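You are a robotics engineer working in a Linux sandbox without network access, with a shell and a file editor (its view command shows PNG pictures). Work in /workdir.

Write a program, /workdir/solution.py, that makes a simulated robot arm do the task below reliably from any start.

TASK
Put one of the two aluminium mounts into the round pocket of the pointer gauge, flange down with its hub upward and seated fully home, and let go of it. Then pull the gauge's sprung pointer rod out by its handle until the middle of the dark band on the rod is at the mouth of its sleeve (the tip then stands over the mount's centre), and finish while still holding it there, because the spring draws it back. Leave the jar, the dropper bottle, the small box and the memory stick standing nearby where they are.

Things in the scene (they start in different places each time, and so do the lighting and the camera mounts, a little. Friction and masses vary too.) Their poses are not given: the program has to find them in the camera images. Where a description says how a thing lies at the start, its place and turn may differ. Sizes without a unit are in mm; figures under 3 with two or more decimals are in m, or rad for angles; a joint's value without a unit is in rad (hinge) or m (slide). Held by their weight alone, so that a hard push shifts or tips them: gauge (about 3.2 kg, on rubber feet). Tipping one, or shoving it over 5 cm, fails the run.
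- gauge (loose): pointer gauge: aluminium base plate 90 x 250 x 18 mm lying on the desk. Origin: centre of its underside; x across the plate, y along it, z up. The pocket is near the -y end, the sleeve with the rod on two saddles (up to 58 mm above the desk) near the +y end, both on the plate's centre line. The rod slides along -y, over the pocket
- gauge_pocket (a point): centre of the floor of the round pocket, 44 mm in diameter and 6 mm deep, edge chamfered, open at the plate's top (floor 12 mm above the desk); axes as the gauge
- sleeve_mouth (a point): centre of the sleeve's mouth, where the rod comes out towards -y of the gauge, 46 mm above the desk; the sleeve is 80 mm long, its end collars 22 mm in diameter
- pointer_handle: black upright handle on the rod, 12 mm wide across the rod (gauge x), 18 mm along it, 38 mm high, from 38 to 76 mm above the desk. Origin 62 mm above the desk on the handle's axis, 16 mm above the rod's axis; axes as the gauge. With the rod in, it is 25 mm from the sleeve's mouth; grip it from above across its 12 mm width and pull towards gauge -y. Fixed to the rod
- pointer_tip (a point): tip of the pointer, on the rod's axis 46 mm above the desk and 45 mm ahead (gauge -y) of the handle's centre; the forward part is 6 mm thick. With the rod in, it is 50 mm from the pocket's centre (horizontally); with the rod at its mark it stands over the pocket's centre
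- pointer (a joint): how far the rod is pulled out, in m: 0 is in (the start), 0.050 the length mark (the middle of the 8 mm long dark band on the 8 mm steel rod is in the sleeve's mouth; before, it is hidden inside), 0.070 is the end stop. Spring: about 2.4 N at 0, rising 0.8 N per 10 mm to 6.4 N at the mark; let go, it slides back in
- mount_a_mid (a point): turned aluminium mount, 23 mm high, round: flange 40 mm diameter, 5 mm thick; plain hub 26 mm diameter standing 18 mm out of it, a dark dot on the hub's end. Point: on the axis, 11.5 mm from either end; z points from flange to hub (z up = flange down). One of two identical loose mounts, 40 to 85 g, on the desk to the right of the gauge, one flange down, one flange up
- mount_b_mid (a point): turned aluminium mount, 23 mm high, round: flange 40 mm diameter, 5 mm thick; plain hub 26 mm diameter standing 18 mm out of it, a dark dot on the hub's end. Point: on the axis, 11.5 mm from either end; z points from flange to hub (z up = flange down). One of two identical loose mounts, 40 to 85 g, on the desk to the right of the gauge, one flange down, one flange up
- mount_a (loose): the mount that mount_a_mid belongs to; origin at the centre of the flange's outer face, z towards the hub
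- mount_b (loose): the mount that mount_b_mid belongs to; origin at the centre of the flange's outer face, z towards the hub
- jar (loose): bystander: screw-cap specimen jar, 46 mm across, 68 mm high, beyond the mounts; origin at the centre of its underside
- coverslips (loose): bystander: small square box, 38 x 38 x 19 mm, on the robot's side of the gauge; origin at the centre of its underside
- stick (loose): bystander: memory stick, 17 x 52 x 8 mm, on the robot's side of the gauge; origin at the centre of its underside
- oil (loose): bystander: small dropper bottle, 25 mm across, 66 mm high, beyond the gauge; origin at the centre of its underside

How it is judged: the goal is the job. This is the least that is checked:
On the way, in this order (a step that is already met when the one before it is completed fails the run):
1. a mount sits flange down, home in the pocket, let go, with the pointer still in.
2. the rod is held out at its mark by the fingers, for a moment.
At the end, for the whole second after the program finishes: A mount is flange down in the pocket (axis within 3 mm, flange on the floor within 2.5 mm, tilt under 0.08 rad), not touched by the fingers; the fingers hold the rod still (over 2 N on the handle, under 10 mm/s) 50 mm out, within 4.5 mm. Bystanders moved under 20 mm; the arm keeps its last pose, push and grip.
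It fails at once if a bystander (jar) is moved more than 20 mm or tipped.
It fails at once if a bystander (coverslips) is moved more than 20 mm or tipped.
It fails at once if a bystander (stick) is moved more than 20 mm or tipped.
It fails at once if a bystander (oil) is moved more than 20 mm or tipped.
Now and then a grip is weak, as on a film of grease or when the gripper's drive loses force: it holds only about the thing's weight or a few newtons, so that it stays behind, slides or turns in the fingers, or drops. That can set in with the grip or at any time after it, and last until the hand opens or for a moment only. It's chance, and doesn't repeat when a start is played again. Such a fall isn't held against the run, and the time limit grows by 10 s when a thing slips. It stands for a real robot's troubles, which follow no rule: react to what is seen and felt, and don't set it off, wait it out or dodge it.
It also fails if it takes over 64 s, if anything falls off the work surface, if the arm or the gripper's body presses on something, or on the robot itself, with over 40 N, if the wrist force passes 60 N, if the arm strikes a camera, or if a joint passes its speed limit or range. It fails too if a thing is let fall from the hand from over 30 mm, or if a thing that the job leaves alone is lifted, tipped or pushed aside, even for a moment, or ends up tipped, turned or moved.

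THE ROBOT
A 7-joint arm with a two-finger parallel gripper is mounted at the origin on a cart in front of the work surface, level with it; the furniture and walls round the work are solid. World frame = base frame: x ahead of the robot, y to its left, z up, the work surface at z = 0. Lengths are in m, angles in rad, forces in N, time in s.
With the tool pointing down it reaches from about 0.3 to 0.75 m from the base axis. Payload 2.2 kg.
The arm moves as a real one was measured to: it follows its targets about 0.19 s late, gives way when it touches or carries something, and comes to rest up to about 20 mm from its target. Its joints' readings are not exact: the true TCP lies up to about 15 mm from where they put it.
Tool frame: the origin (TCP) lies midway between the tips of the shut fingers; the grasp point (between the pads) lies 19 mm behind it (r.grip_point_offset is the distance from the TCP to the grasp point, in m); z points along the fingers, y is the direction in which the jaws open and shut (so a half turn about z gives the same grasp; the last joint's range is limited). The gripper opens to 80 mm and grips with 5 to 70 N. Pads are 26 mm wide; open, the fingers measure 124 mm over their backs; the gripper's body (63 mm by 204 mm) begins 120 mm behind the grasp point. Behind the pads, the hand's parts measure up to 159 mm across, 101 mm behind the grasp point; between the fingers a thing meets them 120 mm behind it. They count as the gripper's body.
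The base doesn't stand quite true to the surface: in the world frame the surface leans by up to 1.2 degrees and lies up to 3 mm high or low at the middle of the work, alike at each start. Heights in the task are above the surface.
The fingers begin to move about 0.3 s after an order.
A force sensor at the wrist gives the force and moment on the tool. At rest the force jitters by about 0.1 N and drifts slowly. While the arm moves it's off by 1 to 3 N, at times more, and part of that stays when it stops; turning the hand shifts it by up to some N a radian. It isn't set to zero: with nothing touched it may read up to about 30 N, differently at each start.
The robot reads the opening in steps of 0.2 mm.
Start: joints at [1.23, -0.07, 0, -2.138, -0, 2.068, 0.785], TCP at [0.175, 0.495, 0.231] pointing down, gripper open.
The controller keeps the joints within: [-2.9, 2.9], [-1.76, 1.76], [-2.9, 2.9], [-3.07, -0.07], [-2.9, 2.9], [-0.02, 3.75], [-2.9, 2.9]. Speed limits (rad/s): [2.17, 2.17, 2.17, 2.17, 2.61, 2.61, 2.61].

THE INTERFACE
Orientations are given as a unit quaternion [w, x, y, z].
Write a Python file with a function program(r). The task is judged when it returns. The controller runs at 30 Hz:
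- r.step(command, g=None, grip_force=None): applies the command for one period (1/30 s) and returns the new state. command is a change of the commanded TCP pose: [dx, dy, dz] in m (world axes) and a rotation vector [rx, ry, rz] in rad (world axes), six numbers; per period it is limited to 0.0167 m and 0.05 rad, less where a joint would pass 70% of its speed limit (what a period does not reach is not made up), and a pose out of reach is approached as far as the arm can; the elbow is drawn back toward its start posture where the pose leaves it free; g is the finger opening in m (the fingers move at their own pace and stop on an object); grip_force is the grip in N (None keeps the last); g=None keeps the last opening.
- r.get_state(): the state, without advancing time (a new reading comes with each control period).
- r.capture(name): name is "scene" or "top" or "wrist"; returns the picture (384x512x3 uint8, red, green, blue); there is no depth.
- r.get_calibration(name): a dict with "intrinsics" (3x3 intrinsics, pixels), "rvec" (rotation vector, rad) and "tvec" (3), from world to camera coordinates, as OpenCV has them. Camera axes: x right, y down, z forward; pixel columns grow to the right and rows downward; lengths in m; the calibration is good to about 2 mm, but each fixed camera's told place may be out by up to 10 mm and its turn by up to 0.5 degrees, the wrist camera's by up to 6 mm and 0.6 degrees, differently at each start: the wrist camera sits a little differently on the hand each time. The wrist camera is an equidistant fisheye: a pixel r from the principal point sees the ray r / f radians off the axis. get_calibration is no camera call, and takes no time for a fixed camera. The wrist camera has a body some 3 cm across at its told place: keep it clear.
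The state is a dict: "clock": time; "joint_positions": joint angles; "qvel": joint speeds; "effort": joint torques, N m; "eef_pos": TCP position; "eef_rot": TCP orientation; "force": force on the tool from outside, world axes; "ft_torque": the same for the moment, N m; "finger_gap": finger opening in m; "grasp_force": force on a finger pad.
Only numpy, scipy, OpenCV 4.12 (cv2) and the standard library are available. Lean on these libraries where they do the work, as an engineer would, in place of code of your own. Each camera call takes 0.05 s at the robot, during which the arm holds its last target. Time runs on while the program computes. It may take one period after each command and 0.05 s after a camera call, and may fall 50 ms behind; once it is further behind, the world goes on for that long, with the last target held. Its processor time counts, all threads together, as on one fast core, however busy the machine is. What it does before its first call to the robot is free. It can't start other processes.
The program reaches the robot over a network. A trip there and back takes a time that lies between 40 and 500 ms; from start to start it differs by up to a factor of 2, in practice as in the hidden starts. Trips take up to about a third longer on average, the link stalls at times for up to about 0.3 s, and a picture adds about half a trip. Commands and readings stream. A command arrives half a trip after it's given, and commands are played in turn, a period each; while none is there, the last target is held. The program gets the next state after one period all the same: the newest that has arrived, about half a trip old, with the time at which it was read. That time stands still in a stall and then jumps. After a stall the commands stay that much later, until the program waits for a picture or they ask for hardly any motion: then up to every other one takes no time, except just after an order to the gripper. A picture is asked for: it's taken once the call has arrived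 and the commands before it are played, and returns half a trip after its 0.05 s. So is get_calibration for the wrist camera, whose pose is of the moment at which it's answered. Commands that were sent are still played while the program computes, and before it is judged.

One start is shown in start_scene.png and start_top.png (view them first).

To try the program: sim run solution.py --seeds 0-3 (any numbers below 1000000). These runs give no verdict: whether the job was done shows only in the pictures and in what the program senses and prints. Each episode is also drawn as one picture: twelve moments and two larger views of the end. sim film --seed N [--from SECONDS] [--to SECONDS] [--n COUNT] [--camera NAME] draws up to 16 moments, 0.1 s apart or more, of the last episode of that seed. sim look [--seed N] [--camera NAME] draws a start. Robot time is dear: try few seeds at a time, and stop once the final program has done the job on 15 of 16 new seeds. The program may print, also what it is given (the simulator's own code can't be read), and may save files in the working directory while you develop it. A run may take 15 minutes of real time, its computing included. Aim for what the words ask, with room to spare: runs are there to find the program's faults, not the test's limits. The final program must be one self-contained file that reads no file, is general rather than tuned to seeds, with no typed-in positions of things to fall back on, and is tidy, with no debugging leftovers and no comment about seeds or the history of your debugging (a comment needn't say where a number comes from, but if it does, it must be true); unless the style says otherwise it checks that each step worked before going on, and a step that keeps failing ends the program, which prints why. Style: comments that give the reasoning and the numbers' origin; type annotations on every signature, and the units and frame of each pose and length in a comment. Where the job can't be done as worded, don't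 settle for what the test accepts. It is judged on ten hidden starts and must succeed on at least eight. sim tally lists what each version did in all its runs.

View /workdir/start_scene.png

View /workdir/start_top.png

```bash
cd /workdir; ls -la; sim --help; sim run --help; sim look --help; sim film --help; nproc; python3 -V
```

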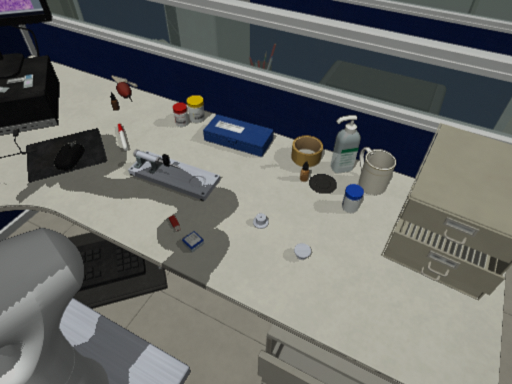

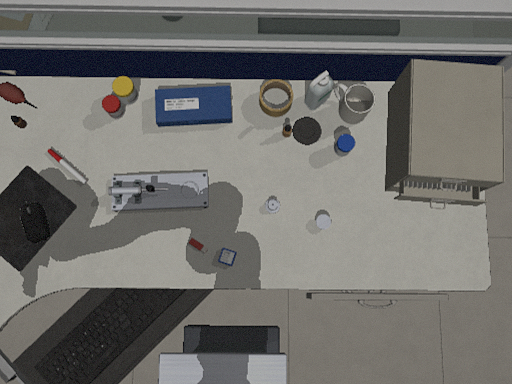

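```text
total 596
drwxr-xr-x  3 agent agent   4096 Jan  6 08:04 .
drwxr-xr-x 23 root  root    4096 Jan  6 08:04 ..
drwxr-xr-x  2 agent agent   4096 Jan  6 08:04 pics
-rw-r--r--  1 agent agent 263110 Jan  1  1970 start_scene.png
-rw-r--r--  1 agent agent 330911 Jan  1  1970 start_top.png
usage: sim [-h] {run,look,film,tally} ...

positional arguments:
  {run,look,film,tally}

options:
  -h, --help            show this help message and exit
usage: sim run [-h] [--seeds SEEDS] [--film] program

positional arguments:
  program

options:
  -h, --help     show this help message and exit
  --seeds SEEDS
  --film
usage: sim look [-h] [--seed SEED] [--camera CAMERA]

options:
  -h, --help       show this help message and exit
  --seed SEED
  --camera CAMERA
usage: sim film [-h] [--seed SEED] [--from START] [--to STOP] [--n N]
                [--camera CAMERA]

options:
  -h, --help       show this help message and exit
  --seed SEED
  --from START
  --to STOP
  --n N
  --camera CAMERA
4
Python 3.13.15
```

```bash
cd /workdir; for s in 0 1 2 3 4 5; do sim look --seed $s --camera top; done; sim look --seed 0 --camera wrist; sim look --seed 0; ls -la pics; python3 -c "import cv2,scipy,numpy;print(cv2.__version__,scipy.__version__,numpy.__version__)"; pip list 2>/dev/null
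```

```text
picture: /workdir/pics/look_1.png
picture: /workdir/pics/look_2.png
picture: /workdir/pics/look_3.png
picture: /workdir/pics/look_4.png
picture: /workdir/pics/look_5.png
picture: /workdir/pics/look_6.png
picture: /workdir/pics/look_7.png
picture: /workdir/pics/look_8.png
total 2536
drwxr-xr-x 2 agent agent   4096 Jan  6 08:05 .
drwxr-xr-x 3 agent agent   4096 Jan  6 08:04 ..
-rw-r--r-- 1 agent agent 331579 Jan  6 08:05 look_1.png
-rw-r--r-- 1 agent agent 332280 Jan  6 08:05 look_2.png
-rw-r--r-- 1 agent agent 334095 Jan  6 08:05 look_3.png
-rw-r--r-- 1 agent agent 331719 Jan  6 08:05 look_4.png
-rw-r--r-- 1 agent agent 331790 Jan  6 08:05 look_5.png
-rw-r--r-- 1 agent agent 333568 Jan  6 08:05 look_6.png
-rw-r--r-- 1 agent agent 322997 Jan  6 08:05 look_7.png
-rw-r--r-- 1 agent agent 254209 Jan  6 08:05 look_8.png
4.12.0 1.16.1 2.3.5
```

```bash
cd /workdir; cat > /tmp/mont.py <<'E'
import sys,cv2,numpy as np
# mont.py out cols scale files...
out,cols,sc=sys.argv[1],int(sys.argv[2]),float(sys.argv[3])
ims=[cv2.resize(cv2.imread(f),None,fx=sc,fy=sc,interpolation=cv2.INTER_CUBIC) for f in sys.argv[4:]]
while len(ims)%cols: ims.append(np.zeros_like(ims[0]))
cv2.imwrite(out,np.vstack([np.hstack(ims[i:i+cols]) for i in range(0,len(ims),cols)]))
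E
python3 /tmp/mont.py /tmp/m.png 3 1.2 pics/look_[1-6].png;python3 /tmp/mont.py /tmp/m2.png 2 1.8 pics/look_[7-8].png
```

View /tmp/m.png

View /tmp/m2.png

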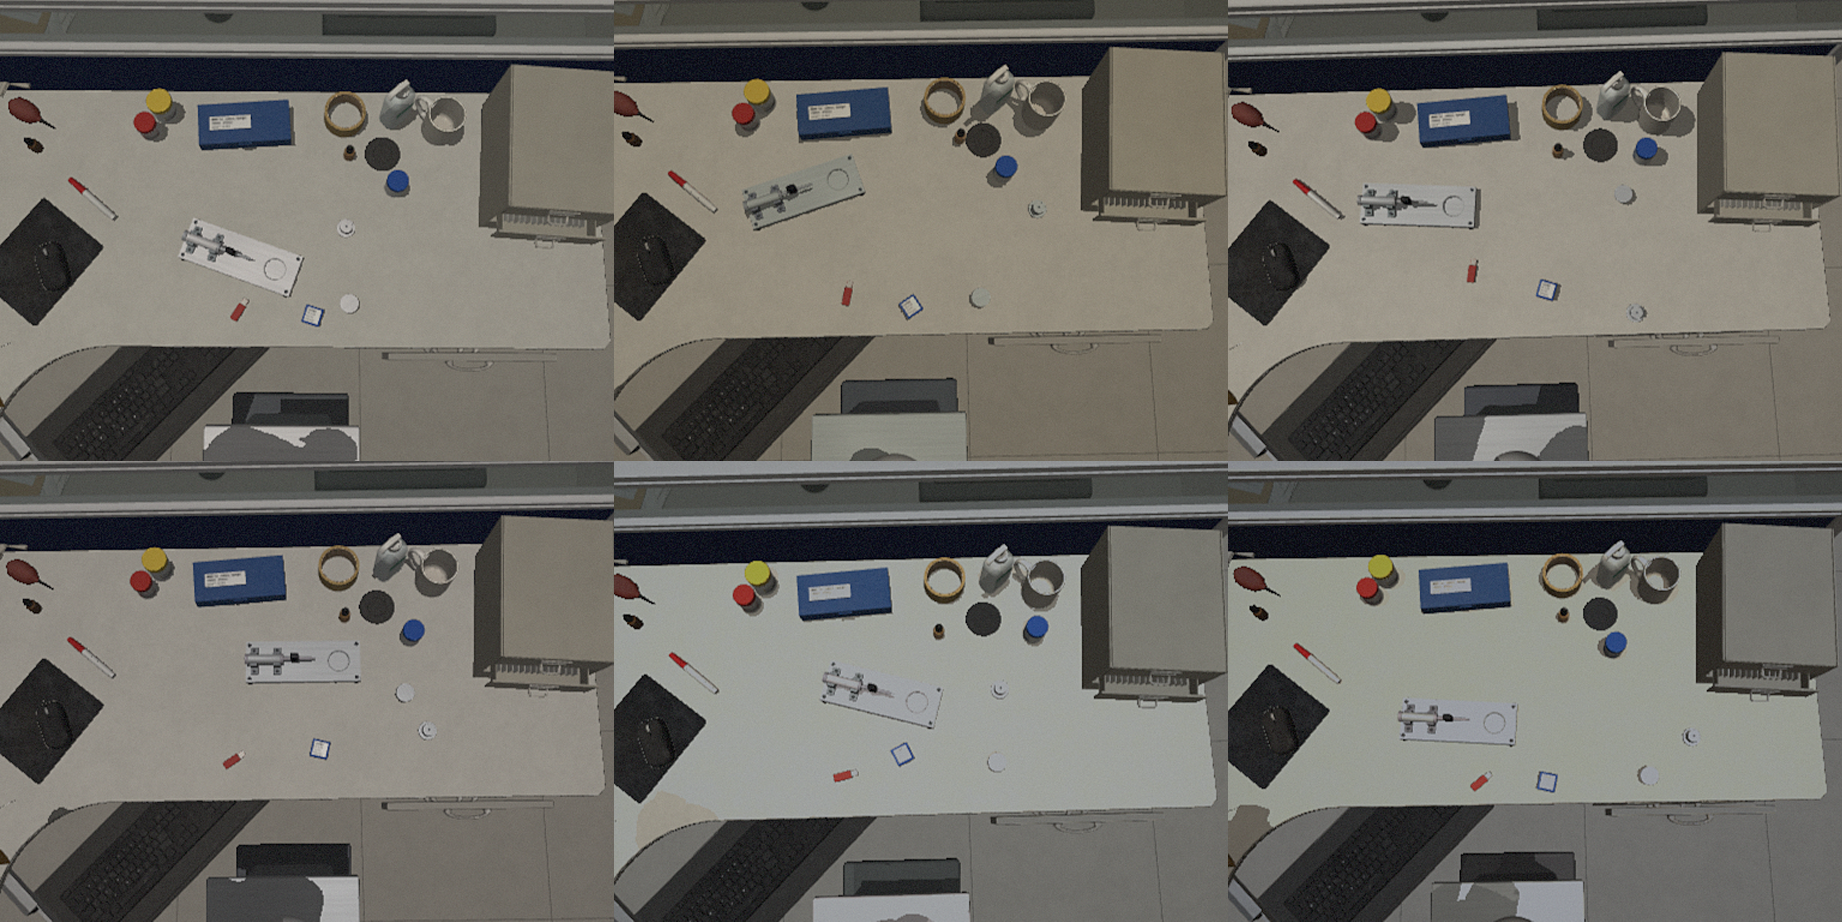

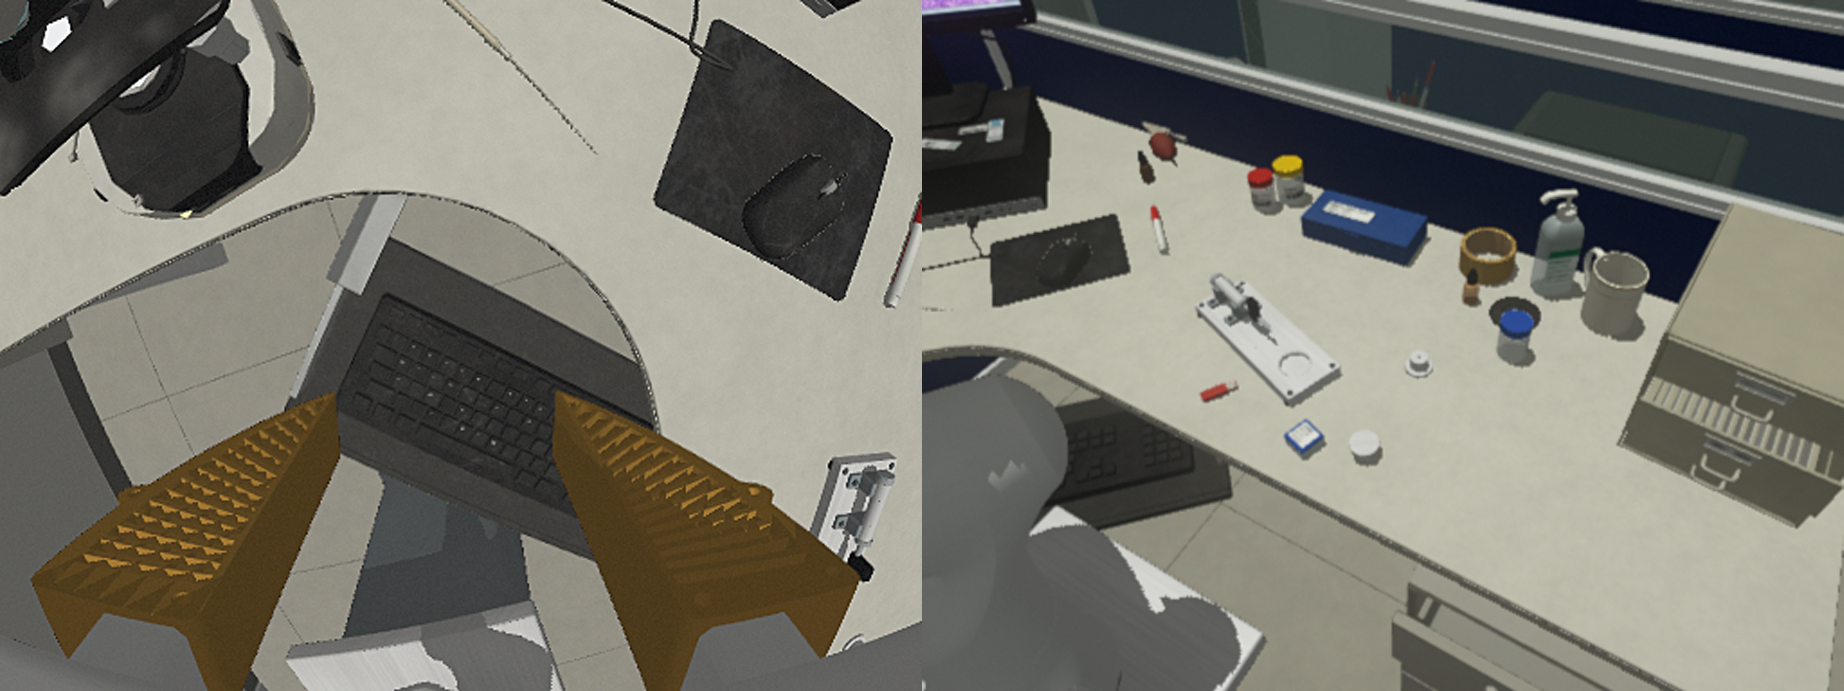

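```bash
cd /workdir; mkdir -p dev data; cat > dev/explore1.py <<'E'
import numpy as np, pickle, time
from scipy.spatial.transform import Rotation as Ro
def R_of(s):
    q=s['eef_rot']; return Ro.from_quat([q[1],q[2],q[3],q[0]])
def program(r):
    D={'shots':[],'log':[]}
    s=r.get_state(); print(s, r.grip_point_offset, [a for a in dir(r) if a[0]!='_'])
    for n in ('top','scene','wrist'):
        t=r.get_state()['clock']
        im=r.capture(n); c=r.get_calibration(n); print(n,c,t,r.get_state()['clock'])
        D['shots'].append((n,im,c,r.get_state()))
    cp=np.array(s['eef_pos']); cR=R_of(s)
    def step(d,g=None):
        s=r.step(d,g=g); D['log'].append((cp.copy(),cR.as_quat(),s)); return s
    def move(p,yaw,T,wait=0.8,g=None):
        nonlocal cp,cR
        R=Ro.from_euler('z',yaw)*Ro.from_euler('x',np.pi)
        dp=np.array(p)-cp; dr=(R*cR.inv()).as_rotvec(); n=int(T*30)
        u=np.linspace(0,1,n+1); u=u*u*(3-2*u)
        for k in np.diff(u):
            cp=cp+dp*k; cR=Ro.from_rotvec(dr*k)*cR
            step(np.r_[dp*k,dr*k],g)
        for i in range(int(wait*30)): s=step(np.zeros(6),g)
        print('%.2f'%s['clock'],np.round(p,3),'err',np.round((s['eef_pos']-cp)*1e3,1),np.round((R_of(s)*cR.inv()).as_rotvec(degrees=True),2),np.round(s['force'],1))
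    def shot():
        t=r.get_state()['clock']
        im=r.capture('wrist'); t1=r.get_state()['clock']; c=r.get_calibration('wrist'); s=r.get_state()
        D['shots'].append(('wrist',im,c,s)); print(' shot',t,t1,s['clock'])
    Y=np.pi/2
    move([0.48,0.08,0.2],Y,2.2); shot()
    move([0.48,0.0,0.12],Y,1); shot()
    move([0.46,-0.06,0.12],Y-.35,1); shot()
    move([0.55,-0.22,0.2],Y,1.5); shot()
    move([0.55,-0.22,0.11],Y,1); shot()
    move([0.55,-0.22,0.11],Y,.1,1.2,g=0.05); shot()
    move([0.55,-0.22,0.11],Y,.1,1.2,g=0.026); shot()
    move([0.55,-0.22,0.11],Y,.1,1.2,g=0.0); shot()
    p=np.array([0.55,-0.22,0.11])
    for d in ([2,0,0],[2,0,0],[2,0,0],[4,0,0],[-2,0,0],[-4,0,0],[-4,0,0],[-4,0,0],[0,3,0],[0,3,0],[0,3,0],[0,-3,0],[0,-3,0],[0,-3,0],[0,-3,0],[0,0,3],[0,0,3],[0,0,3],[0,0,-3],[0,0,-3],[0,0,-3]):
        p=p+np.array(d)*1e-3; move(p,Y,.2,.7,g=0.08)
    move([0.40,-0.22,0.11],Y,1); shot()
    move([0.48,-0.22,0.15],0,2); shot()
    D['shots'].append(('top',r.capture('top'),r.get_calibration('top'),r.get_state()))
    D['shots'].append(('scene',r.capture('scene'),r.get_calibration('scene'),r.get_state()))
    pickle.dump(D,open('data/e1.pkl','wb'))
E
sim run dev/explore1.py --seeds 0; ls data
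```

```text
seed 0: ran (41.63 s)
  peaks (forces smoothed over 0.04 s; joint_speed as a share of its limit): {'wrist_N': 1.17, 'joint_speed': 0.47}
  printed:
    {'clock': 0.0, 'joint_positions': array([ 1.22999337e+00, -6.63543514e-02,  1.26337111e-05, -2.13733892e+00,
           -4.24011698e-07,  2.06796108e+00,  7.85012677e-01]), 'qvel': array([-0.00134798, -0.00094961, -0.00111645,  0.00016094,  0.00077233,
            0.00212598,  0.00017352]), 'effort': array([  0.49710436, -28.35860685,   0.55468659,  22.82748568,
             0.56569525,   2.43359536,   0.03150226]), 'eef_pos': array([0.17545347, 0.4947553 , 0.22944045]), 'eef_rot': array([ 0.00087272,  0.81677439,  0.57695521, -0.00123439]), 'force': array([  8.97281992,  17.57523274, -29.45953118]), 'ft_torque': array([ 0.45443793, -0.559143  , -0.19790396]), 'grasp_force': 0.0, 'finger_gap': 0.080523} 0.0189 ['MotionError', 'capture', 'get_calibration', 'get_state', 'grip_point_offset', 'step']
    top {'intrinsics': array([[529.73624932,   0.        , 258.26209324],
           [  0.        , 529.73624932, 188.00740698],
           [  0.        ,   0.        ,   1.        ]]), 'rvec': array([ 2.11480918, -2.11439933,  0.22501521]), 'tvec': array([-0.05655961,  0.5617376 ,  1.26686976])} 0.0 0.0917
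    scene {'intrinsics': array([[374.01761643,   0.        , 253.31722338],
           [  0.        , 374.01761643, 188.1937018 ],
           [  0.        ,   0.        ,   1.        ]]), 'rvec': array([ 2.09271022, -1.23355569,  0.48075115]), 'tvec': array([-0.33473204,  0.35072465,  0.69243196])} 0.0917 0.2083
    wrist {'intrinsics': array([[297.31863964,   0.        , 251.78387654],
           [  0.        , 297.31863964, 193.65377775],
           [  0.        ,   0.        ,   1.        ]]), 'rvec': array([-2.86041279,  0.49339378,  0.05969585]), 'tvec': array([-0.00482473,  0.47832237,  0.54398694])} 0.2083 0.3583
    3.36 [0.48 0.08 0.2 ] err [-8.8 -1.8 -0.1] [-0.43  0.76 -0.57] [  8.5  17.4 -29.6]
     shot 3.3583 3.475 3.5167
    5.32 [0.48 0.   0.12] err [-3.8 -1.2  1.3] [-0.6   1.21 -0.55] [  8.4  17.5 -29.6]
     shot 5.3167 5.4333 5.475
    7.28 [ 0.46 -0.06  0.12] err [ 0.1 -2.5 -2.9] [-0.12  1.6   1.2 ] [  9.   17.8 -29.8]
     shot 7.275 7.3917 7.4333
    9.73 [ 0.55 -0.22  0.2 ] err [-1.4 -0.1 -3.5] [-0.53 -0.4  -0.69] [  8.4  17.6 -29.6]
     shot 9.7333 9.8917 9.9333
    11.73 [ 0.55 -0.22  0.11] err [-3.3  0.4 -1.9] [ 0.16  1.53 -0.63] [  8.8  17.6 -29.4]
     shot 11.7333 11.85 11.8917
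    13.19 [ 0.55 -0.22  0.11] err [-2.8  1.8 -2.2] [ 0.57  1.37 -0.65] [  8.8  17.8 -29.4]
     shot 13.1917 13.3083 13.35
    14.65 [ 0.55 -0.22  0.11] err [-2.4  2.6 -2.3] [ 0.82  1.27 -0.66] [  8.4  17.5 -29.4]
     shot 14.65 14.7667 14.8083
    16.11 [ 0.55 -0.22  0.11] err [-2.2  3.1 -2.4] [ 0.97  1.21 -0.67] [  8.5  17.5 -29.5]
     shot 16.1083 16.225 16.2667
    17.17 [ 0.552 -0.22   0.11 ] err [-3.7  4.  -2.4] [ 1.03  1.16 -0.6 ] [  8.5  17.6 -29.3]
    18.07 [ 0.554 -0.22   0.11 ] err [-5.2  4.7 -2.3] [ 1.07  1.11 -0.54] [  8.3  17.8 -29.4]
    18.97 [ 0.556 -0.22   0.11 ] err [-6.8  5.4 -2.3] [ 1.1   1.08 -0.47] [  8.3  17.7 -29.4]
    19.87 [ 0.56 -0.22  0.11] err [-7.7  5.8 -0.7] [ 1.04  0.82 -0.34] [  8.5  17.4 -29.3]
    20.77 [ 0.558 -0.22   0.11 ] err [-5.9  5.1 -0.7] [ 1.04  0.82 -0.41] [  8.6  17.7 -29.3]
    21.67 [ 0.554 -0.22   0.11 ] err [-2.4  3.8 -0.7] [ 1.03  0.83 -0.53] [  8.7  17.9 -29.4]
    22.57 [ 0.55 -0.22  0.11] err [ 0.5  2.6 -1.2] [ 1.04  0.89 -0.65] [  8.7  17.7 -29.3]
    23.47 [ 0.546 -0.22   0.11 ] err [ 1.4  2.3 -3.6] [ 1.14  1.19 -0.77] [  8.6  17.4 -29.4]
    24.37 [ 0.546 -0.217  0.11 ] err [ 1.7  1.9 -4.2] [ 1.22  1.23 -0.54] [  8.6  17.9 -29.5]
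    25.27 [ 0.546 -0.214  0.11 ] err [ 2.   1.3 -4.9] [ 1.28  1.24 -0.34] [  8.5  17.6 -29.6]
    26.17 [ 0.546 -0.211  0.11 ] err [ 2.2  0.6 -5.3] [ 1.34  1.24 -0.14] [  8.4  17.7 -29. ]
    26.92 [ 0.546 -0.214  0.11 ] err [ 2.2  3.4 -5.3] [ 1.33  1.22 -0.16] [  8.5  17.5 -29.3]
    27.97 [ 0.546 -0.217  0.11 ] err [ 1.3  3.8 -5.3] [ 1.32  1.2  -0.42] [  8.3  17.6 -29.6]
    28.87 [ 0.546 -0.22   0.11 ] err [ 0.5  4.5 -5.2] [ 1.3   1.19 -0.63] [  8.8  18.  -29.3]
    29.77 [ 0.546 -0.223  0.11 ] err [-0.4  5.  -5.2] [ 1.27  1.18 -0.85] [  8.7  17.8 -29.5]
    30.67 [ 0.546 -0.223  0.113] err [ 0.2  4.8 -6.5] [ 1.2   1.03 -0.84] [  8.7  17.7 -29.3]
    31.57 [ 0.546 -0.223  0.116] err [ 1.2  4.3 -6.6] [ 1.09  0.77 -0.84] [  8.8  17.6 -29.2]
    32.47 [ 0.546 -0.223  0.119] err [ 2.1  3.9 -7. ] [ 0.99  0.53 -0.83] [  8.6  17.5 -29.3]
    33.37 [ 0.546 -0.223  0.116] err [ 2.1  3.9 -4. ] [ 0.99  0.53 -0.83] [  8.5  17.6 -29.3]
    34.27 [ 0.546 -0.223  0.113] err [ 2.1  3.9 -1. ] [ 0.99  0.53 -0.83] [  8.8  17.8 -29.3]
    35.17 [ 0.546 -0.223  0.11 ] err [0.3 4.6 0.4] [ 1.07  0.74 -0.83] [  8.5  17.8 -29.4]
    36.97 [ 0.4  -0.22  0.11] err [ 1.   4.  -2.4] [ 1.41  1.29 -1.05] [  8.6  17.7 -29.3]
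     shot 36.9667 37.0917 37.1333
    39.93 [ 0.48 -0.22  0.15] err [-0.8 -0.8 -2.3] [ 0.01 -1.21  0.85] [ 10.   16.9 -29. ]
     shot 39.9333 40.05 40.0917
seed 0 drawn, picture: /workdir/pics/film_1_0.png
1 run
e1.pkl
```

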